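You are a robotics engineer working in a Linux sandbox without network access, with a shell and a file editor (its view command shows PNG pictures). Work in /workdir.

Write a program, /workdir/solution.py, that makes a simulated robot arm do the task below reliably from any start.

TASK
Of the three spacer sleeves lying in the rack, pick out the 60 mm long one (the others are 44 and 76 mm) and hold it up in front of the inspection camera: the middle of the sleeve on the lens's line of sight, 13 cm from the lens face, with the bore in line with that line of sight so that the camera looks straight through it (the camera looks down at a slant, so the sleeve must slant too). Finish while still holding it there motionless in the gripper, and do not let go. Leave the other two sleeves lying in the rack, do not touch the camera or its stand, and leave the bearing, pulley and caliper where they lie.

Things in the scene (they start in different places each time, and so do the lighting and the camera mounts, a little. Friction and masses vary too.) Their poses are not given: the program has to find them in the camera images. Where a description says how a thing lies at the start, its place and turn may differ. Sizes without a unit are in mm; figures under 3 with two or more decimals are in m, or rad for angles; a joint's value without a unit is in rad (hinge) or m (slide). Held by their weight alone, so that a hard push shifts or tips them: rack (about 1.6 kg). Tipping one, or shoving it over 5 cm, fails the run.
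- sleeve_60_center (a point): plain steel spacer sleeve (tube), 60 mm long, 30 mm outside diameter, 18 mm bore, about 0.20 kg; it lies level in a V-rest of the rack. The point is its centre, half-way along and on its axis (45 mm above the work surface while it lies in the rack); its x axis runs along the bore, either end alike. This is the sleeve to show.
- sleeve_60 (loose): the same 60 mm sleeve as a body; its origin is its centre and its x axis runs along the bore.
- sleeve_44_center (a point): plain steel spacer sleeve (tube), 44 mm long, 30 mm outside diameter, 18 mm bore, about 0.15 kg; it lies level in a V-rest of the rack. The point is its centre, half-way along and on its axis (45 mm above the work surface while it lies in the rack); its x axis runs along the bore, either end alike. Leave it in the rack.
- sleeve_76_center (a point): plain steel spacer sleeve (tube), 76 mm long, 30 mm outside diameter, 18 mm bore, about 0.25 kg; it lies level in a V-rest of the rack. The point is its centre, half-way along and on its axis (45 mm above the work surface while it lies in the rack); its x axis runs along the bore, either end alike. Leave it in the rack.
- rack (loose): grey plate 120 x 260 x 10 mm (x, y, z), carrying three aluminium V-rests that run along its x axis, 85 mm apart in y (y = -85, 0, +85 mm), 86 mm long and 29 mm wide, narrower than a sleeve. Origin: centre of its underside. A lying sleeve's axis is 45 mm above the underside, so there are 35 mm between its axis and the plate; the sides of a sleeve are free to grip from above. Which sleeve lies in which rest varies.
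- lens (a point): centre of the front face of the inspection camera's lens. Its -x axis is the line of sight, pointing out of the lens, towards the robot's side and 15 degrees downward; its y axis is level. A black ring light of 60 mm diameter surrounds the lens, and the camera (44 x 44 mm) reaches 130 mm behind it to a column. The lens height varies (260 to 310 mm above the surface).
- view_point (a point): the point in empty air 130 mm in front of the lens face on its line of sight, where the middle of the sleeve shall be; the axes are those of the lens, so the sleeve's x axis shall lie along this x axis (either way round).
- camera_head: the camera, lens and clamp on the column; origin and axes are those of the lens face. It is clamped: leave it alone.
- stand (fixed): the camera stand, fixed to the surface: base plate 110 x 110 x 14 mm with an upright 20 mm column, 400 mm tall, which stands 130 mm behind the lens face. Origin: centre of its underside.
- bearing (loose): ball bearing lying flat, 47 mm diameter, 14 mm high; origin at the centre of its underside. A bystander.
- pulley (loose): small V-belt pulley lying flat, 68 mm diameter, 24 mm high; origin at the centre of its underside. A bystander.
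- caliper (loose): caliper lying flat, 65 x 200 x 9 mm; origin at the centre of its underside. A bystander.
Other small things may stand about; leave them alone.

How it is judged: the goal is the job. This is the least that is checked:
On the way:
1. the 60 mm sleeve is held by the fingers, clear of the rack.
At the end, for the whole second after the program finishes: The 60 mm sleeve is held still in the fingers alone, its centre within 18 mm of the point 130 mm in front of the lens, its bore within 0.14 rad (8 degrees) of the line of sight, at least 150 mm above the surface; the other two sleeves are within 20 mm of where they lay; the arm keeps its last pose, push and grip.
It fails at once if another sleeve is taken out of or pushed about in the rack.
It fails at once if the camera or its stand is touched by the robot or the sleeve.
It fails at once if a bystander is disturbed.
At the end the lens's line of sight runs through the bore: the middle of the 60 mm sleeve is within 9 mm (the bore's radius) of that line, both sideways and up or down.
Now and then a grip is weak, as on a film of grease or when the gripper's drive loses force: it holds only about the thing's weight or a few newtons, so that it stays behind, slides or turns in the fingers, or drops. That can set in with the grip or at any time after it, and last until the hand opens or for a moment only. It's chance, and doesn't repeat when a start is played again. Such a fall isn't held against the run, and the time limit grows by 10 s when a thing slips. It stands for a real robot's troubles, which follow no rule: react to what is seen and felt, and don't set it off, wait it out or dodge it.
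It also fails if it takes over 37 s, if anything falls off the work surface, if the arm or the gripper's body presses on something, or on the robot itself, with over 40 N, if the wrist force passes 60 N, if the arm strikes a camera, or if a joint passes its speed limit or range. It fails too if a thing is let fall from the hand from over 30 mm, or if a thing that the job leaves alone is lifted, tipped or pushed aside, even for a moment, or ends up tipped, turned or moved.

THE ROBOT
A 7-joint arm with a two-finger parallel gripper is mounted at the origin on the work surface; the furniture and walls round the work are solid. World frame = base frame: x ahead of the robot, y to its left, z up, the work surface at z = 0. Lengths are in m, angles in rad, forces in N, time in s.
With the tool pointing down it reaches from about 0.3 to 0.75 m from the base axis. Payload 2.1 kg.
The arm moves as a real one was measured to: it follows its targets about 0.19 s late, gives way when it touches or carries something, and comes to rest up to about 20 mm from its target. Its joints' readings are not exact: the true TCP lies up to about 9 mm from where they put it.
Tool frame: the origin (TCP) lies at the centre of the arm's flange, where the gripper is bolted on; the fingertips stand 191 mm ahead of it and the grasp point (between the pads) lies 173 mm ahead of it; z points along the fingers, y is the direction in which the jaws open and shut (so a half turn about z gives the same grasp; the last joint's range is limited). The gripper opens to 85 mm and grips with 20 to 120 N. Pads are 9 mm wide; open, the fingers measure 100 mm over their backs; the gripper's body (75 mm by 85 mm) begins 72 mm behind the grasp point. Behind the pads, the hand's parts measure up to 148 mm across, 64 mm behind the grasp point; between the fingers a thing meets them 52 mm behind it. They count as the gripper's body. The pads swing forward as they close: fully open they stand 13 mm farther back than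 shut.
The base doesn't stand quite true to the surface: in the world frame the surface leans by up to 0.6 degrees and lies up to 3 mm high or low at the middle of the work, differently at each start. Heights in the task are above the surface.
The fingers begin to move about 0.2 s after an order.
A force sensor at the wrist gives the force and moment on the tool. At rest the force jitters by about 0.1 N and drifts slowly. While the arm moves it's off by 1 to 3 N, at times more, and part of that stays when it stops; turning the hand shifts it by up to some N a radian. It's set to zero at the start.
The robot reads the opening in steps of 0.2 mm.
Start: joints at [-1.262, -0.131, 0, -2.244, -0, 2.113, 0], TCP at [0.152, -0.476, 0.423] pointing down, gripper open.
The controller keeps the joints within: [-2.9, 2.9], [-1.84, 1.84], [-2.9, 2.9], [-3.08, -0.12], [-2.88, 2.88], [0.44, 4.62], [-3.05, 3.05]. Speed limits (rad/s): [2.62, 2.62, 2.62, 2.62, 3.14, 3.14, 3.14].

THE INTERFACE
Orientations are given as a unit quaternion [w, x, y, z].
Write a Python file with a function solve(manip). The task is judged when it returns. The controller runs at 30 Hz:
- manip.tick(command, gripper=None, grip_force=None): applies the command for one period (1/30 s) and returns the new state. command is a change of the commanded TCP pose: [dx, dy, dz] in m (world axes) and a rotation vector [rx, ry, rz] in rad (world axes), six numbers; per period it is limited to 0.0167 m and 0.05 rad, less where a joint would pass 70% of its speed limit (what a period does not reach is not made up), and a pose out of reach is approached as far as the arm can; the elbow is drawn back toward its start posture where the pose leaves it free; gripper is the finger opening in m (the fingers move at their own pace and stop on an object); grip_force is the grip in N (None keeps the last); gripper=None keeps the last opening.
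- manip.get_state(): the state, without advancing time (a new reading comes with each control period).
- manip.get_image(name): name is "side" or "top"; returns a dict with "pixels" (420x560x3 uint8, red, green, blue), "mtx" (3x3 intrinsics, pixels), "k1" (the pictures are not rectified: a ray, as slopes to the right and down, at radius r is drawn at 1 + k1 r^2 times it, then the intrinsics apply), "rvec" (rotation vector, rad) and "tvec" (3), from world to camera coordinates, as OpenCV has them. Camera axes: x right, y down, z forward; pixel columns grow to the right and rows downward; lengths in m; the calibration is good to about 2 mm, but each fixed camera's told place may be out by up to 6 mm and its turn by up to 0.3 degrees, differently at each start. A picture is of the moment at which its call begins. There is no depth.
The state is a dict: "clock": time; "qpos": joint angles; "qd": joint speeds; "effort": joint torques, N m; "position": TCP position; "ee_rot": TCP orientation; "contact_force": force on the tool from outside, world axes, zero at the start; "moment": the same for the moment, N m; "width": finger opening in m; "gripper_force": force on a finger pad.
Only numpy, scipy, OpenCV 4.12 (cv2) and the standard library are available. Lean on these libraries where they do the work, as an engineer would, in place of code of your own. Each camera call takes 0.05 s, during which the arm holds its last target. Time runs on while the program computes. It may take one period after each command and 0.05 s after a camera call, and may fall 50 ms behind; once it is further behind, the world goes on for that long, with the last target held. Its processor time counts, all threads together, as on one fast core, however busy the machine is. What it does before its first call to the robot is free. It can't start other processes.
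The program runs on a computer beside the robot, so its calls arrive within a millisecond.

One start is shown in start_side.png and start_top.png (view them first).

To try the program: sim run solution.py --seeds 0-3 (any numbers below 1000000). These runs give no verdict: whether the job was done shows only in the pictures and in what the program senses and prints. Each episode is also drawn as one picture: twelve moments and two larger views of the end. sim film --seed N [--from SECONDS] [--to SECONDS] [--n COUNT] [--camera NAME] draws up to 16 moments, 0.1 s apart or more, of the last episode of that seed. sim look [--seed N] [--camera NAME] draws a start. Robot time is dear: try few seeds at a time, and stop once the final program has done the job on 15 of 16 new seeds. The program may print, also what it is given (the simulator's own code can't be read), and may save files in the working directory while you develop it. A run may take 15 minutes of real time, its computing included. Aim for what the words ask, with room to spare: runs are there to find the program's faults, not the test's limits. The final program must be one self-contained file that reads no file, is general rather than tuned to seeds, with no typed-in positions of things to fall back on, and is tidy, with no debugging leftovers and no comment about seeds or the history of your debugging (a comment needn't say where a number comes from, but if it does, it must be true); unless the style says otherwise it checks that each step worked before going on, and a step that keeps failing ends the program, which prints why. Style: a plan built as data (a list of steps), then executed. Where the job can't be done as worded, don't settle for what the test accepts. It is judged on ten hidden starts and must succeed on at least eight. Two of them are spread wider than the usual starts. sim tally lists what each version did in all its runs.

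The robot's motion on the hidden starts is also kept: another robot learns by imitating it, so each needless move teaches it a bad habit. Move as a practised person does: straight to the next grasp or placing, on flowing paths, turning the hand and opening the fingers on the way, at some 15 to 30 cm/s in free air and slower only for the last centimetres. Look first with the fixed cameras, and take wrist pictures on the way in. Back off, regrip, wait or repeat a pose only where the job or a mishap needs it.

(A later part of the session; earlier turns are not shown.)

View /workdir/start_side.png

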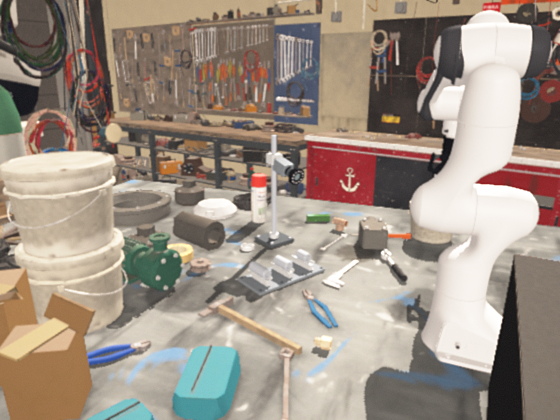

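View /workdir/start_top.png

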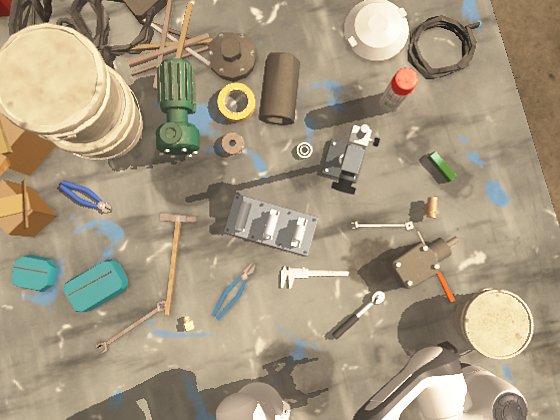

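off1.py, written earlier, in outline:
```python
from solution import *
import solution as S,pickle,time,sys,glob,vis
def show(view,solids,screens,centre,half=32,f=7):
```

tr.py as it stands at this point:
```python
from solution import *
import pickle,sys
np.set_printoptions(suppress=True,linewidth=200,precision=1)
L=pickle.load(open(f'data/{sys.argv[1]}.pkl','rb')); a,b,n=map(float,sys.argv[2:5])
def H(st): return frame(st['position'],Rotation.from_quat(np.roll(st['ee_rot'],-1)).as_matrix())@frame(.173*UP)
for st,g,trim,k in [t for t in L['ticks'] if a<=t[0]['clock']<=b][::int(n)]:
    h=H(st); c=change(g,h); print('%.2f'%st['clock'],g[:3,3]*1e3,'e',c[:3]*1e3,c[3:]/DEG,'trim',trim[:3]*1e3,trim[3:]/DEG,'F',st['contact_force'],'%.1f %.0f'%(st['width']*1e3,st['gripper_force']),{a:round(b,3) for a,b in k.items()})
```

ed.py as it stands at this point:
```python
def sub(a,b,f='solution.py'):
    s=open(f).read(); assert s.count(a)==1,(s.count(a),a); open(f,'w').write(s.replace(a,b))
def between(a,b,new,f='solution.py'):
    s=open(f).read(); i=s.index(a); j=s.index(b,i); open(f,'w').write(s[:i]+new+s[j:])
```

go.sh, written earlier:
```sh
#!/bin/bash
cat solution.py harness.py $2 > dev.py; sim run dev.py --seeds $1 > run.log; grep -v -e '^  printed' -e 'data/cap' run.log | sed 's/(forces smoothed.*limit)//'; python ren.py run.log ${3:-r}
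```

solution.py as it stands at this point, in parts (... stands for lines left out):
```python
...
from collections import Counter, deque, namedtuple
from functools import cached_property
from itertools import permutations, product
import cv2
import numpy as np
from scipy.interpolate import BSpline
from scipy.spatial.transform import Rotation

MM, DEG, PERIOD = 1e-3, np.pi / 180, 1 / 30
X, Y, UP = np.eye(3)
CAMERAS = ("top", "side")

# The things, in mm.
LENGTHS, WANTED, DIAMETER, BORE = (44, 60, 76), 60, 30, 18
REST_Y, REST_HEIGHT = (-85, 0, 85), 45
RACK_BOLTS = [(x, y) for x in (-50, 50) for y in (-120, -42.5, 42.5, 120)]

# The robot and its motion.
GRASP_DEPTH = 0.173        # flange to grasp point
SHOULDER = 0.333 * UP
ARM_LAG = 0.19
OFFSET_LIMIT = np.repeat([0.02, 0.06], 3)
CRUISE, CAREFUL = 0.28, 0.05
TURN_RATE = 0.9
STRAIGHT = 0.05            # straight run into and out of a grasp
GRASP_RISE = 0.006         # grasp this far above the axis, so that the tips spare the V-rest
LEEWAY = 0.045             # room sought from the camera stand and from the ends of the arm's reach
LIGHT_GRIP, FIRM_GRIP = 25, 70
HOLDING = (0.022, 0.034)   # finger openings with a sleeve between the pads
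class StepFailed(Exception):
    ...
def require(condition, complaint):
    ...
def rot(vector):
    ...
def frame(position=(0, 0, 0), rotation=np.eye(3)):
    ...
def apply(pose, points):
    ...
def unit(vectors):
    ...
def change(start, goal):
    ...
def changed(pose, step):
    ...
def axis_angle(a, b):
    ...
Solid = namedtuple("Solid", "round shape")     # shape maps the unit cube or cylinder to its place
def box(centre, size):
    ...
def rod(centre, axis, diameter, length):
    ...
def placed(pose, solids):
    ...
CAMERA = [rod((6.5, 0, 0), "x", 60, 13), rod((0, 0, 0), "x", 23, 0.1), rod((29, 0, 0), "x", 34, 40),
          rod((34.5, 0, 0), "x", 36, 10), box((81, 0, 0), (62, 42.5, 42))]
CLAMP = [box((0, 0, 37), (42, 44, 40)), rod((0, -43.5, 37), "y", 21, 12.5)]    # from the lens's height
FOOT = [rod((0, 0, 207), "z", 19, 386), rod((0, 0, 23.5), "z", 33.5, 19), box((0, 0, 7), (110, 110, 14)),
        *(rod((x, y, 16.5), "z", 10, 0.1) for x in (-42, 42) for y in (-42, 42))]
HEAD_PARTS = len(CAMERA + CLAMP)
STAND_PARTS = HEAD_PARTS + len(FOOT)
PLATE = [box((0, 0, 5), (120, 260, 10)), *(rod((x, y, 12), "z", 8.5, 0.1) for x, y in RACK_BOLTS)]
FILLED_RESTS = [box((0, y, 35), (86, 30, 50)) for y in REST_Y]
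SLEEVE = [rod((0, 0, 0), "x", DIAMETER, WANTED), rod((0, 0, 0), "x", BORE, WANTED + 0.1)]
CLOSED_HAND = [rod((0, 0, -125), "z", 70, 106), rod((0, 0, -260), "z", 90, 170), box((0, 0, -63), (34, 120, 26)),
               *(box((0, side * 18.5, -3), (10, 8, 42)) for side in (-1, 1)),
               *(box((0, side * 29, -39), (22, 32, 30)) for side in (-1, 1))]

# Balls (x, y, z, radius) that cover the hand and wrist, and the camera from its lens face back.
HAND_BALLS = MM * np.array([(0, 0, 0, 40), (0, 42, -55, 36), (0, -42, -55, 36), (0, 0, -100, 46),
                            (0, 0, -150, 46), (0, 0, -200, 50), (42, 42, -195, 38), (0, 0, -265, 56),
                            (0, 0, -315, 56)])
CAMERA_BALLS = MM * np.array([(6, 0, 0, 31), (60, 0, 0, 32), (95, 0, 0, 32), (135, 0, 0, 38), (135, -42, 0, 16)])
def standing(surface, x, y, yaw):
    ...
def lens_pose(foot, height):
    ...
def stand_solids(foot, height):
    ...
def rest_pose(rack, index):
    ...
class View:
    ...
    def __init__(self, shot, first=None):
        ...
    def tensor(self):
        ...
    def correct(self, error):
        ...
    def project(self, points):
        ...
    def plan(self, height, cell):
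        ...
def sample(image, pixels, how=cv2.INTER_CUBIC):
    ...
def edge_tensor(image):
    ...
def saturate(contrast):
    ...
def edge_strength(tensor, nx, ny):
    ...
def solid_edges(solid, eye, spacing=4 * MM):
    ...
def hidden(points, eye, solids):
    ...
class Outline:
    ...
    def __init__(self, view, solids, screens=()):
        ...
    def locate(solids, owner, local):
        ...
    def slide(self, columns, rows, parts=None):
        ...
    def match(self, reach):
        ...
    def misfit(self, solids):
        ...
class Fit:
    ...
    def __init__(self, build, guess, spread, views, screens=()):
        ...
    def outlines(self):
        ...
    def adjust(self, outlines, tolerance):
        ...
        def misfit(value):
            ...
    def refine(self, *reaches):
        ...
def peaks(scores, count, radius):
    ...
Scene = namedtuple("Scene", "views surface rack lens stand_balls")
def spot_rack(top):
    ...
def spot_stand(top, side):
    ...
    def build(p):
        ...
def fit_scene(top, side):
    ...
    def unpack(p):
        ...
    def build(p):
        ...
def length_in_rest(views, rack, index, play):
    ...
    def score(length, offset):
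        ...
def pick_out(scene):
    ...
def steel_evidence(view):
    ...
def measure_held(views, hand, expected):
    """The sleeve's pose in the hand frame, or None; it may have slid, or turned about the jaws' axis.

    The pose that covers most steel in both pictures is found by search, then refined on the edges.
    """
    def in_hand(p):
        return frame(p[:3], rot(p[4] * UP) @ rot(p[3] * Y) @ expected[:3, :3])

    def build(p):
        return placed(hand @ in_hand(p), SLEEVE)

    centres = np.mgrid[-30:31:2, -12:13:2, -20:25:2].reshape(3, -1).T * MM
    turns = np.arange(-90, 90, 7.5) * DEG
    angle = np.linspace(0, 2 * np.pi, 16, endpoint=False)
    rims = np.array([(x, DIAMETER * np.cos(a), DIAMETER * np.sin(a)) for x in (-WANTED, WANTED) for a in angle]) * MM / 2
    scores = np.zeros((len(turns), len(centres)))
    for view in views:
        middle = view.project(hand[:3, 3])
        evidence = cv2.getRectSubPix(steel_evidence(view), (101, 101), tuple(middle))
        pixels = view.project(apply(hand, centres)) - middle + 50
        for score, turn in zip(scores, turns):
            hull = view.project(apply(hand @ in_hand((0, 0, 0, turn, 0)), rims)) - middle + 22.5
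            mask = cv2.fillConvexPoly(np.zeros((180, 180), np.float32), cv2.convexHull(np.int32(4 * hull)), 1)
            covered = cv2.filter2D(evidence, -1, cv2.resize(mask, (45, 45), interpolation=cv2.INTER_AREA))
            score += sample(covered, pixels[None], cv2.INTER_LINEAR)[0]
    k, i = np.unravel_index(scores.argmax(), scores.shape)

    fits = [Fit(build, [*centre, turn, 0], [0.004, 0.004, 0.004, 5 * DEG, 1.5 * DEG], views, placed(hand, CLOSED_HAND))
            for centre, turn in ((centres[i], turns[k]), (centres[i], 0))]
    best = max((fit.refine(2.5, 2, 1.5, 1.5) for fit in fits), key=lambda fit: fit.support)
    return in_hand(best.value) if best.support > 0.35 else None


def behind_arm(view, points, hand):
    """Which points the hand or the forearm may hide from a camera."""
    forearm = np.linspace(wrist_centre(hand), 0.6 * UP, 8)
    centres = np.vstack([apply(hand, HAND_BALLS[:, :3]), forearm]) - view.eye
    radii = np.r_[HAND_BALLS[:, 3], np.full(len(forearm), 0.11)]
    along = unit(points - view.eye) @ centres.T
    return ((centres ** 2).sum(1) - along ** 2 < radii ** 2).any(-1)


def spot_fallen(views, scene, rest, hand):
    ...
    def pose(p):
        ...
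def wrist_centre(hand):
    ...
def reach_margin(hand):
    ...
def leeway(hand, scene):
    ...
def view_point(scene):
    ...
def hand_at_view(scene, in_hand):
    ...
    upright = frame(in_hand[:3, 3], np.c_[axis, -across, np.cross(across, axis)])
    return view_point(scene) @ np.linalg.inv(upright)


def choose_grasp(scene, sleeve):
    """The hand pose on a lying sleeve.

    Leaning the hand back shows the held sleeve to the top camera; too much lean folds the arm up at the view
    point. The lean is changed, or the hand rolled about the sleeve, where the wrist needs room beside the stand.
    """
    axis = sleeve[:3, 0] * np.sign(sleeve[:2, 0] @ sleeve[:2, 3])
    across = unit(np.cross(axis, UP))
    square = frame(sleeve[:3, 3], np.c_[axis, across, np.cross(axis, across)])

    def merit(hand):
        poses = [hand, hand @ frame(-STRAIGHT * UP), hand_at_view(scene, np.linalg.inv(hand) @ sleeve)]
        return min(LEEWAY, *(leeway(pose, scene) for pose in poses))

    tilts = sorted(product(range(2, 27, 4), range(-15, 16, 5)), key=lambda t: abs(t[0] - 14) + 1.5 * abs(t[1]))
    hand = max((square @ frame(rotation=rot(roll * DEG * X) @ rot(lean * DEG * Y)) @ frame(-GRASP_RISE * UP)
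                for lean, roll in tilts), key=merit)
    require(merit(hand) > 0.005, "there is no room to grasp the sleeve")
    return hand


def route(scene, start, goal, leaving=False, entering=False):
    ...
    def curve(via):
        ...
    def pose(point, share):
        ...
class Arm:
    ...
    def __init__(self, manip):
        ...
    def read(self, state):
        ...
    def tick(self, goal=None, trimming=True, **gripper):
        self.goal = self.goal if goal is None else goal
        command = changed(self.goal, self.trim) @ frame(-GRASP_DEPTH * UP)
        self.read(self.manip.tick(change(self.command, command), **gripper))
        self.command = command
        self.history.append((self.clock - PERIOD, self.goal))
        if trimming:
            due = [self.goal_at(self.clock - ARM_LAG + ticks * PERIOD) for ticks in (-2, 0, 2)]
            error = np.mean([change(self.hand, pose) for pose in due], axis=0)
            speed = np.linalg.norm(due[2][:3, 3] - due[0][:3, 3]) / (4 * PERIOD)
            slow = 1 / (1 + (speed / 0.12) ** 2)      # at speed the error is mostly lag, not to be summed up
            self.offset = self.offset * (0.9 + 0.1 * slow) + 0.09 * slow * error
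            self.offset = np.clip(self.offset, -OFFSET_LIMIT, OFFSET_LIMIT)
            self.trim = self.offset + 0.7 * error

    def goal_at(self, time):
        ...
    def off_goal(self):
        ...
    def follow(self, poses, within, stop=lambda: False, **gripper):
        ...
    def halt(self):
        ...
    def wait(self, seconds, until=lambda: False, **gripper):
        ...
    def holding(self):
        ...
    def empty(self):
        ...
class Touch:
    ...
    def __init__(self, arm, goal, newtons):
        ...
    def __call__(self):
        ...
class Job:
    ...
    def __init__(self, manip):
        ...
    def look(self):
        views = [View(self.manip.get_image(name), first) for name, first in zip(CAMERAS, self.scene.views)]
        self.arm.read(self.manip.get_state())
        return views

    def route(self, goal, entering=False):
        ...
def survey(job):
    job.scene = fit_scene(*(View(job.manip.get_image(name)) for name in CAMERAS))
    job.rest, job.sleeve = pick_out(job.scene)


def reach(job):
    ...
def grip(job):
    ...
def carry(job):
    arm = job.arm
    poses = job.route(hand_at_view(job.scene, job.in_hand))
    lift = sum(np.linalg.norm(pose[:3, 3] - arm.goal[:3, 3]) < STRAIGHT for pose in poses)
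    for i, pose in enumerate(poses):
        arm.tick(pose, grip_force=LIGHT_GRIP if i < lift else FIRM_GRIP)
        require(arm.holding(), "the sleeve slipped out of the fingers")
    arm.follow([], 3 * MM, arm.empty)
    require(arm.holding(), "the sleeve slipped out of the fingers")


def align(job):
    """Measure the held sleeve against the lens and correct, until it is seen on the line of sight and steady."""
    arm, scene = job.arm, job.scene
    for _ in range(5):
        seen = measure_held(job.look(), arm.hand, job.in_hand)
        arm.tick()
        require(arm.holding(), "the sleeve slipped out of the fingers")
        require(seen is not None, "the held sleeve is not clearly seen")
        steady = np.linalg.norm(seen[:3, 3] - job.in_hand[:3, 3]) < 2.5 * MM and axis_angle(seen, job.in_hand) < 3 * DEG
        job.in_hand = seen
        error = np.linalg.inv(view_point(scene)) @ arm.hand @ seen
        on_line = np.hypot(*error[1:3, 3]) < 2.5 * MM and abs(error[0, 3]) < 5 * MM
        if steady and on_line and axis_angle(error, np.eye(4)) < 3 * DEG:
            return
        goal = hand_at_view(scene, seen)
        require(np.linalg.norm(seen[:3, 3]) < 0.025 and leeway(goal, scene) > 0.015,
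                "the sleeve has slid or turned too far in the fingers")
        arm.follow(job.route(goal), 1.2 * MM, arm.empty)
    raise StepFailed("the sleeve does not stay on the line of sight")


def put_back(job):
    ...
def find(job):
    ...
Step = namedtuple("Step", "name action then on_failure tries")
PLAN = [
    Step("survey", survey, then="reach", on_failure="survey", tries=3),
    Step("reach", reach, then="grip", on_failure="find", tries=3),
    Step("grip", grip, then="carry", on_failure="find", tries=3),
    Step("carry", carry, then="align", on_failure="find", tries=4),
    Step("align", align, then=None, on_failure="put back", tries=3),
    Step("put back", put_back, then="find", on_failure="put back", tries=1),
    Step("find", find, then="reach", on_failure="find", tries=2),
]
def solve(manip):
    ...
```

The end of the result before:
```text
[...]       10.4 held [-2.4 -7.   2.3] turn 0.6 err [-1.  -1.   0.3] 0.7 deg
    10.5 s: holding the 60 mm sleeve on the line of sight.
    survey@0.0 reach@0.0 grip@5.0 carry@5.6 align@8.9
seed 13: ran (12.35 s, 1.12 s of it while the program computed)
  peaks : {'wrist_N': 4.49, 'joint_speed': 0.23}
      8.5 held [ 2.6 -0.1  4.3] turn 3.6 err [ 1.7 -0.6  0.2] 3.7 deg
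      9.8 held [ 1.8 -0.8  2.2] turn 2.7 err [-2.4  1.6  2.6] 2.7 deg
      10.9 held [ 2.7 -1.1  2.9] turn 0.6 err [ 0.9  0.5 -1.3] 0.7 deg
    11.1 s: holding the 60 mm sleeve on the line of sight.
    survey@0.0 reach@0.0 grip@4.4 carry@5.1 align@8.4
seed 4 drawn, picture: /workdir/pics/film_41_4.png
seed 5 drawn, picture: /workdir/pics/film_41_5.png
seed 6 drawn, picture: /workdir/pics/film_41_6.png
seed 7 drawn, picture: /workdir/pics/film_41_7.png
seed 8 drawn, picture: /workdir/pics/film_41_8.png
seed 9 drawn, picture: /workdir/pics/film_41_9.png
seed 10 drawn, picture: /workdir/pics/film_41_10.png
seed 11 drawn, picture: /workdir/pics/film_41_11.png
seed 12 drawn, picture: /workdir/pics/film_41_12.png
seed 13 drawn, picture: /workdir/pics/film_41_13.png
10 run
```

```bash
cd /workdir; cat > mk.py <<'E'
from solution import *
import pickle,sys,os
H=pickle.load(open('data/held.pkl','rb')) if os.path.exists('data/held.pkl') else {}
for f in sys.argv[1:]:
    L=pickle.load(open(f'data/{f}.pkl','rb')); sh=L['shots']; sc=fit_scene(View(sh[0][1]),View(sh[1][1]))
    H[f]=dict(first=[sh[0][1],sh[1][1]],err=[v.error for v in sc.views],lens=sc.lens,looks=[(sh[n-2][1],sh[n-1][1],hand,ex,r) for n,hand,ex,r in L['held']])
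pickle.dump(H,open('data/held.pkl','wb'))
E
python mk.py r{0..13}; cat > off3.py <<'E'
from off1 import *
H=pickle.load(open('data/held.pkl','rb'))
def views(h,l):
    fs=[View(s) for s in h['first']]
    for f,e in zip(fs,h['err']): f.correct(e)
    return [View(s,f) for s,f in zip(l[:2],fs)]
if __name__=='__main__':
  ims=[]
  for k,i in [('r5',0),('r5',2),('r6',0),('r6',1),('r9',1),('r11',0)]:
    h=H[k];l=h['looks'][i];vs=views(h,l);hand=l[2];P=hand@l[4]
    ims.append(np.vstack([show(v,placed(P if j else frame((9,9,0)),SLEEVE),placed(hand,CLOSED_HAND),hand[:3,3],half=20,f=8) for v in vs for j in (0,1)]))
  cv2.imwrite('pics/z1.png',np.hstack(ims))
E
python off3.py
```

View /workdir/pics/z1.png

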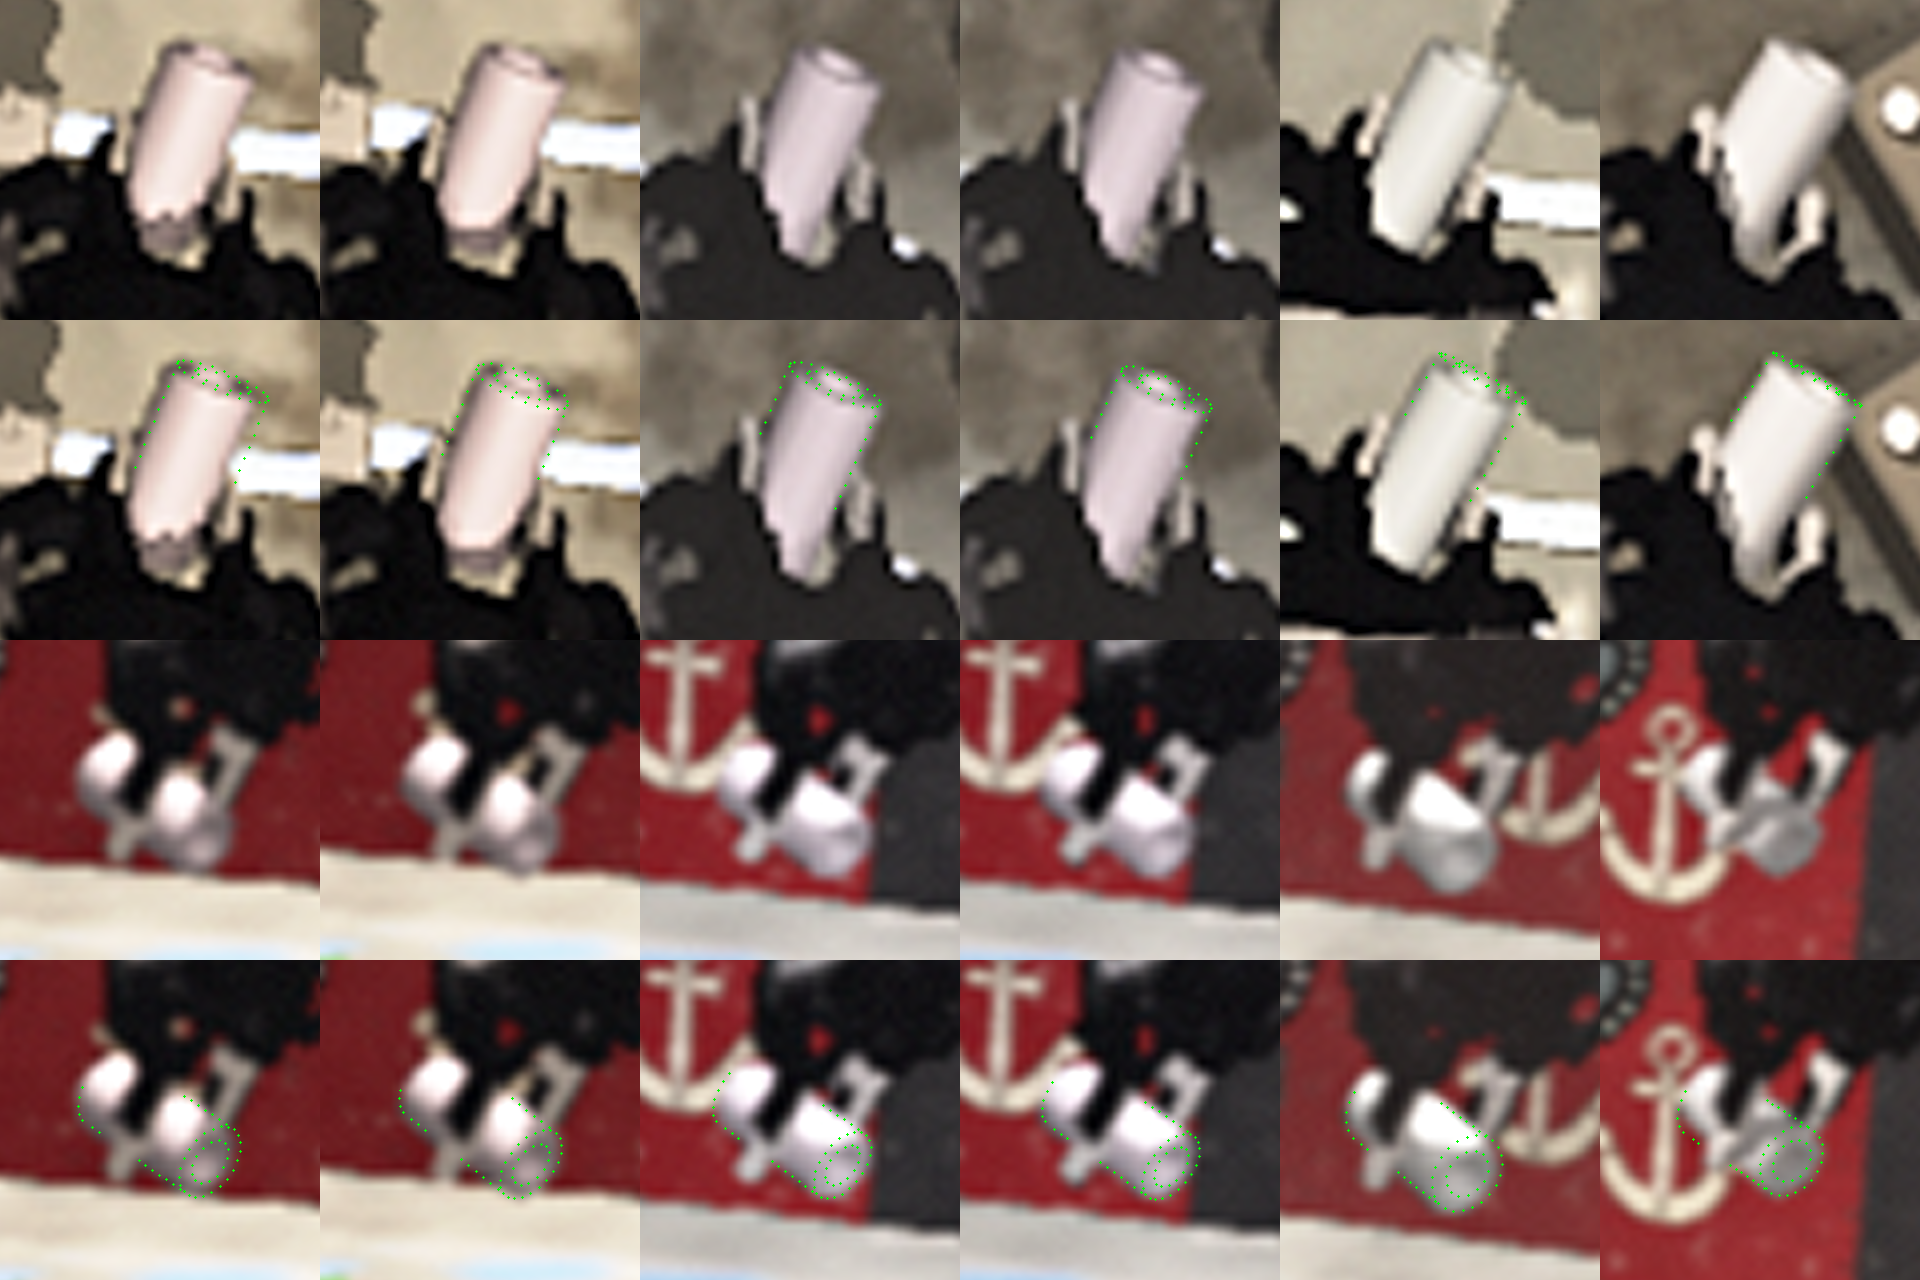

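```bash
cd /workdir; cat > off4.py <<'E'
from off3 import *
data=[(k,views(h,l),l[2],h['looks'][0][3],l[4]) for k,h in H.items() for j,l in enumerate(h['looks']) if not(k=='r5' and j>4)]
def variant(dia,sd,bore,reaches,st,sy,jit):
    R={};rng=np.random.default_rng(0);T=[];Dd=[];su=[]
    for k,vs,hand,ex,r in data:
      for rep in range(2):
        ih=lambda p:frame(p[:3],rot(p[4]*UP)@rot(p[3]*Y)@ex[:3,:3])
        b=lambda p:placed(hand@ih(p),[rod((0,0,0),'x',p[5],p[6])]+([rod((0,0,0),'x',18,p[6]+.1)] if bore else []))
        f=Fit(b,[*(r[:3,3]+rng.normal(0,jit,3)),0,0,dia,59.5],[.005,.005,.005,st*DEG,sy*DEG,sd,sd],vs,placed(hand,CLOSED_HAND)).refine(*reaches)
        R.setdefault(k,[]).append(f.value[:3]*1e3);T.append(f.value[3]/DEG);Dd.append(f.value[5:]);su.append(f.support)
    dev=np.vstack([np.array(v)-np.mean(v,0) for v in R.values()])
    print(dia,sd,bore,reaches,st,sy,'std',dev.std(0).round(2)*10,'max',np.abs(dev).max(0),'turn',np.round([np.mean(T),np.std(T),np.abs(T).max()],1),np.mean(Dd,0),'mean',np.mean([np.mean(v,0) for v in R.values()],0),'sup %.2f %.2f'%(min(su),np.mean(su)))
for a in [(30,.01,1,(2.5,2,1.5,1.5),5,1.5),(30,.01,1,(3,3,3),5,1.5),(28.5,.01,1,(3,2.5,2.5),5,1.5),(28.5,.01,0,(3,2.5,2.5),5,1.5),(28,1.5,0,(3,2.5,2.5),5,1.5),(28,1.5,1,(3,2.5,2.5),5,1.5),(28,.01,0,(3,3,3),1,.7),(28,.01,1,(3,3,3),1,.7),(27.5,.01,0,(3,2.5,2),1,.7),(28,.01,0,(4,4,3,3),1,.7)]: variant(*a,.0015)
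E
OMP_NUM_THREADS=1 python off4.py
```

```text
30 0.01 1 (2.5, 2, 1.5, 1.5) 5 1.5 std [ 8.  10.8  8.5] max [2.9 2.6 2.6] turn [-0.2  1.   3.7] [30.  59.5] mean [ 1.3 -1.4  4. ] sup 0.40 0.63
30 0.01 1 (3, 3, 3) 5 1.5 std [4.5 7.5 5.7] max [1.4 2.8 1.4] turn [-0.6  1.6  7.3] [30.  59.5] mean [ 1.1 -1.5  3.7] sup 0.40 0.58
28.5 0.01 1 (3, 2.5, 2.5) 5 1.5 std [5.8 8.2 4.9] max [1.6 2.2 1.9] turn [-0.2  1.4  4.6] [28.5 59.5] mean [ 1.1 -1.3  3.8] sup 0.37 0.60
28.5 0.01 0 (3, 2.5, 2.5) 5 1.5 std [4.6 8.2 4. ] max [1.3 2.4 1. ] turn [0.  1.2 3.6] [28.5 59.5] mean [ 1.3 -1.5  3.8] sup 0.44 0.69
28 1.5 0 (3, 2.5, 2.5) 5 1.5 std [5.  8.  4.9] max [1.6 2.1 1.4] turn [-0.   1.2  4.2] [28.2 59.4] mean [ 1.3 -1.4  3.8] sup 0.49 0.70
28 1.5 1 (3, 2.5, 2.5) 5 1.5 std [5.5 8.1 4.4] max [1.6 2.3 1.2] turn [-0.2  1.5  4.5] [28.2 59.6] mean [ 1.1 -1.3  3.7] sup 0.34 0.60
28 0.01 0 (3, 3, 3) 1 0.7 std [4.2 7.5 3.9] max [1.5 2.1 1.2] turn [-0.   0.1  0.3] [28.  59.5] mean [ 1.2 -1.4  3.8] sup 0.49 0.67
28 0.01 1 (3, 3, 3) 1 0.7 std [3.8 7.3 4.5] max [0.9 1.9 1.4] turn [-0.   0.2  0.5] [28.  59.5] mean [ 1.  -1.2  3.8] sup 0.43 0.58
27.5 0.01 0 (3, 2.5, 2) 1 0.7 std [4.4 8.  4.5] max [1.7 2.2 1.6] turn [0.  0.1 0.2] [27.5 59.5] mean [ 1.3 -1.3  4.1] sup 0.50 0.67
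28 0.01 0 (4, 4, 3, 3) 1 0.7 std [3.8 7.  4.1] max [0.9 2.1 1.1] turn [-0.   0.1  0.3] [28.  59.5] mean [ 1.2 -1.4  3.8] sup 0.45 0.69
```

```bash
cd /workdir; cat > q.py <<'E'
from solution import *
import pickle,sys
np.set_printoptions(suppress=True,linewidth=200,precision=2)
DH=[(0,.333,0),(0,0,-90),(0,.316,90),(.0825,0,90),(-.0825,.384,-90),(0,0,90),(.088,.107,90)]
def fr(q):
    T=np.eye(4);o=[]
    for (a,d,al),t in zip(DH,q): T=T@frame((a,0,0),rot(al*DEG*X))@frame((0,0,d),rot(t*UP));o.append(T)
    return o
for f in sys.argv[1:]:
    L=pickle.load(open(f'data/{f}.pkl','rb')); sh=L['shots']; sc=fit_scene(View(sh[0][1]),View(sh[1][1]))
    Q=np.array([t[0]['qpos'] for t in L['ticks']]); g=[s[2] for s in L['steps'] if s[0]=='grip'][0]
    dw=[];cl=[];cw=[]
    for q in Q[::3]:
        T=fr(q);h=T[6]@frame(.173*UP); dw.append(np.linalg.norm(wrist_centre(h)-T[5][:3,3])); cl.append(leeway(h,sc))
        cw.append((np.linalg.norm(sc.stand_balls[:,:3]-T[5][:3,3],axis=1)-sc.stand_balls[:,3]).min()-.07)
    print(f,'grasp',Q[g],'q5',Q[:,4].min().round(2),Q[:,4].max().round(2),'q4min %.2f q6max %.2f'%(Q[:,3].min(),Q[:,5].max()),'wrist model err %.0f leeway %.0f wrist gap %.0f'%(max(dw)*1e3,min(cl)*1e3,min(cw)*1e3))
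E
python q.py r{0..13}; python tr.py r12 3.8 6.6 2
```

```text
r0 grasp [-0.4   0.22  0.17 -2.53 -0.86  3.01  1.06] q5 -0.88 0.16 q4min -2.90 q6max 3.02 wrist model err 58 leeway 50 wrist gap 115
r1 grasp [-0.15  0.1   0.27 -2.71  0.07  3.04 -0.2 ] q5 -0.11 0.33 q4min -2.90 q6max 3.05 wrist model err 20 leeway 54 wrist gap 261
r2 grasp [-0.09  0.46  0.18 -2.12 -0.28  2.8   0.29] q5 -0.31 0.16 q4min -2.64 q6max 2.86 wrist model err 20 leeway 65 wrist gap 189
r3 grasp [-0.11  0.12  0.26 -2.7   0.26  3.05 -0.47] q5 -0.0 0.35 q4min -2.90 q6max 3.05 wrist model err 22 leeway 56 wrist gap 237
r4 grasp [-0.05  0.26  0.25 -2.45 -0.48  2.9   0.63] q5 -0.48 0.26 q4min -2.84 q6max 2.92 wrist model err 31 leeway 65 wrist gap 282
r5 grasp [-0.29  0.15  0.2  -2.64 -0.26  3.03  0.25] q5 -0.26 0.23 q4min -2.90 q6max 3.04 wrist model err 17 leeway 56 wrist gap 197
r6 grasp [-0.17  0.22  0.2  -2.53 -0.1   2.98 -0.02] q5 -0.1 0.24 q4min -2.85 q6max 2.99 wrist model err 15 leeway 67 wrist gap 272
r7 grasp [-0.29  0.16  0.2  -2.64 -0.05  3.04 -0.06] q5 -0.16 0.25 q4min -2.80 q6max 3.04 wrist model err 15 leeway 67 wrist gap 207
r8 grasp [ 0.14  0.05  0.36 -2.79  0.23  3.08 -0.36] q5 -0.0 0.46 q4min -2.91 q6max 3.08 wrist model err 28 leeway 48 wrist gap 284
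r9 grasp [-0.28  0.23  0.2  -2.51  0.18  2.95 -0.5 ] q5 -0.0 0.26 q4min -2.95 q6max 2.96 wrist model err 17 leeway 41 wrist gap 148
r10 grasp [-0.13  0.27  0.21 -2.41 -0.56  2.86  0.92] q5 -0.58 0.19 q4min -2.84 q6max 2.87 wrist model err 37 leeway 66 wrist gap 263
r11 grasp [-0.19  0.22  0.17 -2.53 -0.21  2.99  0.16] q5 -0.21 0.22 q4min -2.81 q6max 2.99 wrist model err 14 leeway 63 wrist gap 283
r12 grasp [-0.13  0.2   0.37 -2.54 -0.77  2.88  1.2 ] q5 -0.8 0.31 q4min -2.91 q6max 2.90 wrist model err 51 leeway 49 wrist gap 229
r13 grasp [-0.17  0.45  0.17 -2.14 -0.22  2.81  0.17] q5 -0.22 0.36 q4min -2.60 q6max 2.82 wrist model err 23 leeway 65 wrist gap 254
3.83 [469.7 140.5  65.8] e [-8.2 -0.9 27. ] [-1.1 -0.6  0.6] trim [ 5.3  2.5 -7.6] [ 1.5  0.6 -0.6] F [-0.2  0.  -0.1] 66.0 0 {'gripper': 0.066}
3.89 [471.1 140.1  60.3] e [-5.6 -3.3 22. ] [-0.5 -0.3  0.3] trim [ 3.7  3.4 -7.2] [ 1.1  0.5 -0.5] F [ 0.4 -0.7 -0.6] 66.0 0 {'gripper': 0.066}
3.96 [472.2 139.9  55.7] e [-4.4 -6.1 16.1] [-0.1  0.1  0.2] trim [ 2.8  5.6 -5.4] [ 0.7  0.2 -0.4] F [ 1.9 -1.3  0.1] 66.0 0 {'gripper': 0.066}
4.03 [473.1 139.7  52.2] e [-4.3 -7.5  9.9] [0.1 0.5 0.1] trim [ 2.7  7.8 -2.8] [ 0.4 -0.1 -0.3] F [ 1.6 -0.9  0.1] 66.0 0 {'gripper': 0.066}
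4.09 [473.6 139.5  50. ] e [-4.9 -6.5  4.4] [0.2 0.8 0.1] trim [ 3.5  8.7 -0.1] [ 0.3 -0.4 -0.2] F [ 0.4 -0.7 -0.5] 66.0 0 {'gripper': 0.066}
4.16 [473.8 139.5  49.3] e [-5.3 -3.7 -0.1] [0.2 0.9 0.1] trim [4.8 7.8 2. ] [ 0.2 -0.7 -0.2] F [ 0.6 -1.1 -1.1] 66.0 0 {'gripper': 0.066}
4.22 [473.8 139.5  49.3] e [-5.1 -0.2 -2.5] [0.1 0.9 0.1] trim [6.1 5.8 3. ] [ 0.2 -0.9 -0.3] F [ 0.4 -0.5 -0.9] 66.0 0 {'gripper': 0.066}
4.29 [473.8 139.5  49.3] e [-4.2  2.5 -2.7] [0.1 0.7 0.2] trim [6.7 3.3 3. ] [ 0.2 -0.9 -0.3] F [ 0.  -0.6  0.1] 66.0 0 {'gripper': 0.066}
4.36 [473.8 139.5  49.3] e [-2.4  3.9 -2. ] [0.  0.5 0.3] trim [6.6 1.2 2.5] [ 0.3 -0.9 -0.4] F [ 0.9 -0.1 -0.4] 66.0 0 {'gripper': 0.066}
4.42 [473.8 139.5  49.3] e [-0.6  3.6 -1.6] [0.  0.3 0.3] trim [5.8 0.1 2.3] [ 0.3 -0.9 -0.5] F [ 0.8 -0.4 -0. ] 66.0 0 {'gripper': 0.066}
4.49 [473.8 139.5  49.3] e [ 0.7  1.8 -1.7] [0.  0.2 0.1] trim [4.7 0.3 2.5] [ 0.3 -0.8 -0.5] F [ 0.7 -0.9  0.2] 66.0 0 {'gripper': 0.066}
4.56 [473.8 139.5  49.3] e [ 1.6 -0.3 -2.1] [ 0.   0.1 -0.1] trim [3.8 1.5 3.1] [ 0.3 -0.8 -0.4] F [ 0.9 -1.2  0.3] 66.0 0 {'gripper': 0.066}
4.62 [473.8 139.5  49.3] e [ 2.3 -1.8 -2.4] [-0.   0.1 -0.2] trim [2.8 3.1 3.7] [ 0.3 -0.7 -0.2] F [ 0.6 -1.1 -0.3] 66.0 0 {'gripper': 0.066}
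4.69 [473.8 139.5  49.3] e [ 2.4 -2.  -2.8] [-0.   0.  -0.2] trim [2.1 4.  4.4] [ 0.3 -0.7 -0.1] F [ 0.8 -1.1  0.1] 66.0 0 {'gripper': 0.066}
4.76 [473.8 139.5  49.3] e [ 2.3 -0.9 -3. ] [ 0.   0.  -0.2] trim [1.7 4.  5.1] [ 0.3 -0.7 -0.1] F [ 0.9 -0.8 -0.1] 66.0 0 {'gripper': 0.066}
4.83 [473.8 139.5  49.3] e [ 1.8  0.9 -3.1] [ 0.1  0.1 -0.4] trim [1.6 3.  5.8] [ 0.3 -0.7 -0. ] F [ 1.  -1.6  0.4] 66.0 0 {'gripper': 0.066}
4.89 [473.8 139.5  49.3] e [ 1.5  2.6 -2.8] [ 0.1  0.1 -0.5] trim [1.5 1.5 6.2] [ 0.2 -0.7  0.2] F [ 0.6 -0.6 -0.2] 66.0 0 {'gripper': 0.066}
4.96 [473.8 139.5  49.3] e [ 1.5  3.6 -2.3] [ 0.2  0.  -0.6] trim [ 1.4 -0.   6.4] [ 0.1 -0.7  0.4] F [ 0.6 -0.3 -0. ] 66.0 0 {'gripper': 0.066}
5.03 [473.8 139.5  49.3] e [ 2.1  3.5 -1.5] [ 0.1 -0.  -0.6] trim [ 1.2 -0.6  6.4] [ 0.1 -0.7  0.4] F [ 0.8 -0.6  0. ] 66.0 0 {'gripper': np.float64(0.05), 'grip_force': 25}
5.09 [473.8 139.5  49.3] e [ 2.9  2.6 -0.7] [ 0.  -0.1 -0.5] trim [ 1.2 -0.6  6.4] [ 0.1 -0.7  0.4] F [ 0.5 -1.   0.1] 66.0 0 {'gripper': np.float64(0.046), 'grip_force': 25}
5.16 [473.8 139.5  49.3] e [ 3.5  1.2 -0.3] [-0.  -0.2 -0.4] trim [ 1.2 -0.6  6.4] [ 0.1 -0.7  0.4] F [ 0.7 -0.6  0.3] 66.0 0 {'gripper': np.float64(0.042), 'grip_force': 25}
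5.22 [473.8 139.5  49.3] e [ 3.8  0.1 -0. ] [-0.1 -0.2 -0.4] trim [ 1.2 -0.6  6.4] [ 0.1 -0.7  0.4] F [ 0.6 -0.9 -0.1] 57.5 0 {'gripper': np.float64(0.038), 'grip_force': 25}
5.29 [473.8 139.5  49.3] e [ 3.9 -0.6 -0. ] [-0.1 -0.2 -0.4] trim [ 1.2 -0.6  6.4] [ 0.1 -0.7  0.4] F [ 0.9 -0.9  0.1] 47.6 0 {'gripper': np.float64(0.034), 'grip_force': 25}
5.36 [473.8 139.5  49.3] e [ 3.9 -0.9 -0.1] [-0.1 -0.2 -0.4] trim [ 1.2 -0.6  6.4] [ 0.1 -0.7  0.4] F [ 0.8 -0.8 -0.1] 42.3 0 {'gripper': np.float64(0.03), 'grip_force': 25}
5.42 [473.8 139.5  49.3] e [ 3.8 -0.9 -0.2] [-0.1 -0.2 -0.4] trim [ 1.2 -0.6  6.4] [ 0.1 -0.7  0.4] F [ 0.7 -0.9 -0.3] 38.4 0 {'gripper': np.float64(0.026), 'grip_force': 25}
5.49 [473.8 139.5  49.3] e [ 3.6 -1.  -0.3] [-0.1 -0.2 -0.4] trim [ 1.2 -0.6  6.4] [ 0.1 -0.7  0.4] F [-0.6 -3.5  0.6] 34.3 2 {'gripper': np.float64(0.022), 'grip_force': 25}
5.56 [473.3 137.4  49.3] e [ 3.7 -0.9 -0.5] [-0.3 -0.1 -0.5] trim [ 1.2 -0.6  6.4] [ 0.1 -0.7  0.4] F [ 0.3 -2.   0.2] 30.4 1 {'gripper': np.float64(0.018), 'grip_force': 25}
5.62 [473.3 137.4  49.3] e [ 3.7 -1.4 -0.5] [-0.2 -0.2 -0.4] trim [ 1.2 -0.6  6.4] [ 0.1 -0.7  0.4] F [ 1.1 -0.8 -1. ] 28.4 26 {'gripper': 0.0}
5.69 [472.9 137.5  51.1] e [ 4.1 -1.4 -2.2] [-0.2 -0.2 -0.4] trim [-0.3  4.   5.2] [ 0.4 -0.6  0.3] F [ 0.7 -1.1 -0.3] 28.4 26 {'grip_force': 25}
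5.76 [472.3 137.7  53.6] e [ 4.6 -1.4 -4.8] [-0.2 -0.1 -0.4] trim [-1.1  3.8  5.3] [ 0.4 -0.6  0.4] F [ 1.2 -1.8 -0.5] 28.4 26 {'grip_force': 25}
5.83 [471.4 137.9  57.1] e [ 5.2 -1.2 -7.9] [-0.1 -0.1 -0.5] trim [-1.8  3.3  5.8] [ 0.4 -0.6  0.5] F [ 1.5 -2.5 -0.9] 28.4 26 {'grip_force': 25}
5.89 [470.3 138.1  61.3] e [  5.3  -1.  -11.8] [ 0.   0.1 -0.6] trim [-2.2  3.2  6.8] [ 0.3 -0.7  0.7] F [ 2.8 -3.5 -2.9] 28.4 26 {'grip_force': 25}
5.96 [469.1 138.4  66.5] e [  5.5  -1.1 -16.1] [ 0.2  0.3 -0.6] trim [-2.4  3.1  8.6] [ 0.2 -0.8  0.8] F [ 1.9 -3.1 -3.3] 28.4 26 {'grip_force': 25}
6.03 [467.6 138.8  72.5] e [  5.7  -1.  -20.2] [ 0.4  0.5 -0.5] trim [-2.5  2.9 10.7] [ 0.1 -0.9  0.8] F [ 1.6 -3.7 -4.8] 28.4 26 {'grip_force': 25}
6.09 [465.9 139.2  79.3] e [  5.9  -0.9 -24. ] [ 0.6  0.5 -0.4] trim [-2.6  2.7 12.7] [-0.2 -1.   0.8] F [ 0.6 -2.8 -2. ] 28.4 25 {'grip_force': 25}
6.16 [463.9 139.6  87.1] e [  7.3   0.9 -26.1] [ 0.9  0.3 -0.2] trim [-2.9  1.9 14. ] [-0.4 -1.   0.7] F [ 0.3 -1.9 -2.1] 28.4 25 {'grip_force': 25}
6.22 [461.8 140.1  95.6] e [  9.2   3.2 -26.7] [ 1.1  0.1 -0.1] trim [-4.  -0.3 13.6] [-0.7 -0.7  0.6] F [-0.1 -0.3 -2. ] 28.4 25 {'grip_force': 25}
6.29 [460.2 137.4 104.7] e [  9.9   7.6 -26.7] [ 1. -0.  0.] trim [-5.2 -2.3 12.3] [-0.9 -0.5  0.5] F [-0.3 -0.2 -1.6] 26.3 74 {'grip_force': 70}
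6.36 [459.5 130.9 113. ] e [  8.9  14.4 -25.4] [0.8 0.1 0. ] trim [-5.8 -3.3 10.7] [-0.8 -0.3  0.5] F [ 1.7 -0.6 -2.2] 26.3 74 {'grip_force': 70}
6.42 [459.3 122.4 120.8] e [  6.8  21.8 -23.4] [0.6 0.3 0.1] trim [-5.9 -4.1  9.3] [-0.6 -0.3  0.4] F [ 0.6 -0.5 -2.8] 26.3 74 {'grip_force': 70}
6.49 [459.4 112.5 128.2] e [  4.8  27.9 -21.6] [0.5 0.5 0.2] trim [-5.5 -4.9  8. ] [-0.4 -0.3  0.4] F [ 1.3 -0.2 -1.9] 26.3 74 {'grip_force': 70}
6.56 [459.8 101.4 135.5] e [  3.2  31.8 -20.5] [0.4 0.7 0.3] trim [-5.  -5.6  7. ] [-0.4 -0.2  0.3] F [-0.6  0.4 -2.1] 26.3 74 {'grip_force': 70}
```

```bash
cd /workdir; python - <<'E'
from ed import *
sub("self.trim = self.offset + 0.7 * error","self.trim = self.offset + 0.35 * error")
sub("0.09 * slow * error","0.1 * slow * error")
sub('SLEEVE = [rod((0, 0, 0), "x", DIAMETER, WANTED), rod((0, 0, 0), "x", BORE, WANTED + 0.1)]','SLEEVE = [rod((0, 0, 0), "x", DIAMETER - 1.5, WANTED - 0.5)]     # its shaded flanks make it look slimmer')
sub("LENGTHS, WANTED, DIAMETER, BORE = (44, 60, 76), 60, 30, 18","LENGTHS, WANTED, DIAMETER = (44, 60, 76), 60, 30")
between('    fits = [Fit(build, [*centre, turn','def behind_arm','''    screens = placed(hand, CLOSED_HAND)
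    fit = Fit(build, [*centres[i], turns[k], 0], [0.005] * 3 + [15 * DEG, DEG], views, screens).refine(4, 4, 3, 3)
    if abs(fit.value[3]) < 7 * DEG:     # so slight a turn is more likely the pictures' noise
        fit = Fit(build, [*fit.value[:3], 0, 0], [0.005] * 3 + [3 * DEG, DEG], views, screens).refine(3, 3)
    return in_hand(fit.value) if fit.support > 0.3 else None


''')
between('''    Leaning the hand back''','    axis = sleeve','''    Leaning the hand back shows the held sleeve to the top camera; too much lean folds the arm up at the view
    point, and a tilt out of the arm's plane twirls the wrist. The hand departs from the easiest lean, or rolls
    about the sleeve, only as far as leeway requires.
    """
''')
between('    tilts = sorted','    require(merit','''    sideways = unit(np.cross(UP, sleeve[:3, 3]))
    options = []
    for lean, roll in product(range(8, 27, 3), range(-16, 17, 4)):
        hand = square @ frame(rotation=rot(roll * DEG * X) @ rot(lean * DEG * Y)) @ frame(-GRASP_RISE * UP)
        effort = abs(lean - 11) + abs(roll) + 1.5 * abs(hand[:3, 2] @ sideways) / DEG
        options.append((merit(hand), -effort, hand))
    room, _, hand = max(options, key=lambda option: option[:2])
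''')
sub("require(merit(hand) > 0.005","require(room > 0.005")
sub('''        views = [View(self.manip.get_image(name), first) for name, first in zip(CAMERAS, self.scene.views)]
        self.arm.read(self.manip.get_state())
        return views
''','''        """Both cameras' views, with the arm's state read between the two pictures."""
        top = self.manip.get_image("top")
        self.arm.read(self.manip.get_state())
        side = self.manip.get_image("side")
        return [View(shot, first) for shot, first in zip((top, side), self.scene.views)]
''')
sub('CAMERAS = ("top", "side")\n','')
sub('for name in CAMERAS','for name in ("top", "side")')
between('    for _ in range(5):\n        seen','        goal = hand_at_view(scene, seen)','''    for attempt in range(4):
        seen = measure_held(job.look(), arm.hand, job.in_hand)
        arm.tick(trimming=False)
        require(arm.holding(), "the sleeve slipped out of the fingers")
        require(seen is not None, "the held sleeve is not clearly seen")
        steady = np.linalg.norm(seen[:3, 3] - job.in_hand[:3, 3]) < 3.5 * MM and axis_angle(seen, job.in_hand) < 4 * DEG
        job.in_hand = seen
        error = np.linalg.inv(view_point(scene)) @ arm.hand @ seen
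        on_line = np.hypot(*error[1:3, 3]) < (3.5 if attempt else 2.5) * MM and abs(error[0, 3]) < 7 * MM
        if on_line and axis_angle(error, np.eye(4)) < 3.5 * DEG:
            if steady:
                return
            arm.wait(0.3)
            continue
''')
sub("1.2 * MM, arm.empty)","1.5 * MM, arm.empty)")
sub("arm.follow([], 3 * MM, arm.empty)","arm.follow([], 4 * MM, arm.empty)")
E
cat > off5.py <<'E'
from off3 import *
for k,h in H.items():
    t=time.time(); sup.clear(); r=[measure_held(views(h,l),l[2],h['looks'][0][3]) for l in h['looks'][:5]]
    print(k,*['%s %.1f'%(x[:3,3]*1e3,axis_angle(x,h['looks'][0][3])/DEG) for x in r],min(sup),'%.2f'%((time.time()-t)/len(r)))
E
OMP_NUM_THREADS=1 python off5.py
cat > inj_drop.py <<'E'

_S = dict(n=0)
def _INJECT(k):
    st = _LOG['steps']
    if st[-1][0] == 'carry' and sum(s[0] == 'carry' for s in st) == 1:
        if 'at' not in _S: _S['at'] = [14, 24, 36, 50][int(abs(_J[0].scene.rack[0, 3]) * 1e3) % 4]; print('drop at tick', _S['at'])
        _S['n'] += 1
        if _S['n'] == _S['at']: k = dict(k, gripper=0.0335)
        if _S['n'] == _S['at'] + 5: k = dict(k, gripper=0.0)
    return k
E
./go.sh 20-25 inj_drop.py d
```

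```text
r0 [-10.1   1.9   9.7] 25.0 [-11.1   1.8   8. ] 25.8 [-4.6  2.6 -2.5] 51.2 0.41 0.34
r1 [-1.3 -2.1  3.6] 1.3 [-2.  -2.9  3.9] 0.7 0.74 0.39
r2 [-0.7 -3.7  2.8] 0.3 [-1.4 -3.7  2.7] 0.4 0.56 0.38
r3 [8.1 2.  5.8] 0.5 [8.8 2.7 5.5] 0.6 0.7 0.38
r4 [-2.2 -3.2  3.7] 0.2 [-1.8 -3.2  4.7] 0.2 0.63 0.35
r5 [4.3 0.3 2.9] 0.5 [2.9 0.3 2. ] 7.5 [3.5 0.3 2.9] 1.2 [ 3.3 -0.3  3.8] 0.5 [3.  0.4 2.2] 8.7 0.64 0.35
r6 [ 0.3 -1.6  4. ] 0.5 [ 0.7 -1.4  3.2] 0.7 [ 1.1 -0.7  3.2] 0.9 0.63 0.41
r7 [5.9 1.3 4.5] 51.6 [-0.4  3.3 14.4] 24.6 0.32 0.35
r8 [7.5 4.8 4. ] 0.0 [7.9 4.4 3.8] 0.9 0.44 0.36
r9 [ 0.  -4.9  5.9] 0.7 [-1.  -7.6  4.8] 0.1 [-1.7 -6.7  5.2] 0.5 [-1.3 -7.2  4.7] 0.6 0.62 0.26
r10 [ 1.  -4.2  3.4] 0.3 [ 1.  -5.   2.9] 0.3 0.64 0.23
r11 [ 2.5 -2.9  5.3] 0.1 [ 2.6 -2.6  3.9] 1.0 [ 2.7 -2.1  4.4] 0.2 0.61 0.23
r12 [-2.7 -7.6  2.8] 0.4 [-2.6 -6.9  2.1] 1.0 0.74 0.27
r13 [ 2.1 -1.5  2.9] 0.6 [ 1.9 -0.1  2.6] 0.2 [ 2.  -1.3  2.7] 0.3 0.57 0.32
seed 20: ran (21.64 s, 4.58 s of it while the program computed)
  peaks : {'wrist_N': 3.95, 'joint_speed': 0.25}
    drop at tick 50
    7.3 s, carry: the sleeve slipped out of the fingers
    13.4 s, find: the sleeve is not to be seen lying anywhere within reach
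    19.6 s, find: the sleeve is not to be seen lying anywhere within reach
    Stopped: 'find' keeps failing.
    survey@0.0 reach@0.0 grip@4.5 carry@5.2 find@7.3 find@13.4
seed 21: ran (13.87 s, 1.07 s of it while the program computed)
  peaks : {'wrist_N': 6.87, 'joint_speed': 0.28}
    drop at tick 14
    5.9 s, carry: the sleeve slipped out of the fingers
      10.9 held [-5.2 -2.7  2.7] turn 0.2 err [-5.   3.4  0.3] 0.3 deg
      12.3 held [-5.6 -2.9  2.3] turn 0.3 err [-1.3  0.3  0.7] 0.4 deg
    12.6 s: holding the 60 mm sleeve on the line of sight.
    survey@0.0 reach@0.0 grip@4.4 carry@5.0 find@5.9 reach@6.5 grip@7.9 carry@8.6 align@10.9
seed 22: ran (17.98 s, 1.98 s of it while the program computed)
  peaks : {'wrist_N': 3.42, 'joint_speed': 0.41}
    drop at tick 50
    6.7 s, carry: the sleeve slipped out of the fingers
      12.6 held [-1.1  1.   6.3] turn 1.2 err [-1.9 -1.7 -2.3] 1.0 deg
      13.8 held [-0.7  2.4  9.2] turn 8.2 err [-0.2 -0.1 -2.7] 8.4 deg
      15.2 held [-2.7  2.3  6. ] turn 2.3 err [-7.1 -1.5  3.8] 2.8 deg
      16.4 held [-1.8  2.   5.6] turn 1.0 err [ 1.7  1.4 -1.2] 1.1 deg
    16.7 s: holding the 60 mm sleeve on the line of sight.
    survey@0.0 reach@0.0 grip@4.0 carry@4.6 find@6.7 reach@7.3 grip@9.9 carry@10.6 align@12.6
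seed 23: ran (39.96 s, 3.89 s of it while the program computed)
  peaks : {'wrist_N': 12.97, 'joint_speed': 0.71}
    drop at tick 50
    6.9 s, carry: the sleeve slipped out of the fingers
      13.6 held [0.2 0.8 9.6] turn 9.7 err [-0.2 -2.7 -5.6] 9.6 deg
      14.8 held [-1.3  1.9 10.2] turn 1.3 err [-4.8 -3.9  0.3] 1.0 deg
      15.9 held [ 2.2  1.4 12.6] turn 39.2 err [ 3.4 -0.4 -1.1] 39.1 deg
    16.1 s, align: the sleeve has slid or turned too far in the fingers
    25.5 s, reach: the fingers did not get down round the sleeve
    32.1 s, reach: the fingers did not get down round the sleeve
    38.7 s, reach: the fingers did not get down round the sleeve
    Stopped: 'reach' keeps failing.
    survey@0.0 reach@0.0 grip@4.2 carry@4.8 find@6.9 reach@7.5 grip@10.5 carry@11.2 align@13.6 put back@16.1 find@18.5 reach@22.6 find@25.5 reach@29.2 find@32.1 reach@35.8
seed 24: ran (27.71 s, 4.64 s of it while the program computed)
  peaks : {'wrist_N': 23.47, 'joint_speed': 0.48}
    drop at tick 24
    6.4 s, carry: the sleeve slipped out of the fingers
    12.8 s, find: the sleeve is not to be seen lying anywhere within reach
    18.2 s, reach: the fingers did not get down round the sleeve
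      26.2 held [12.7 -2.9 24.2] turn 35.8 err [  6.9   4.  -42.5] 37.1 deg
    26.4 s, align: the sleeve has slid or turned too far in the fingers
    26.4 s, put back: there is no way past the camera stand
    Stopped: 'put back' keeps failing.
    survey@0.0 reach@0.0 grip@4.5 carry@5.2 find@6.4 find@12.8 reach@16.2 find@18.2 reach@18.7 grip@21.9 carry@22.5 align@26.2 put back@26.4
seed 25: ran (14.47 s, 0.6 s of it while the program computed)
  peaks : {'wrist_N': 4.12, 'joint_speed': 0.47}
    drop at tick 36
    6.1 s, carry: the sleeve slipped out of the fingers
      12.0 held [-6.6 -1.1  4.3] turn 0.2 err [-8.3  2.2 -1.4] 0.4 deg
      13.0 held [-6.4 -0.4  4.6] turn 0.4 err [ 0.4 -0.3 -1.3] 0.4 deg
    13.2 s: holding the 60 mm sleeve on the line of sight.
    survey@0.0 reach@0.0 grip@4.8 carry@5.5 find@6.1 reach@6.7 grip@8.6 carry@9.3 align@11.9
seed 20 drawn, picture: /workdir/pics/film_47_20.png
seed 21 drawn, picture: /workdir/pics/film_47_21.png
seed 22 drawn, picture: /workdir/pics/film_47_22.png
seed 23 drawn, picture: /workdir/pics/film_47_23.png
seed 24 drawn, picture: /workdir/pics/film_47_24.png
seed 25 drawn, picture: /workdir/pics/film_47_25.png
6 run
```

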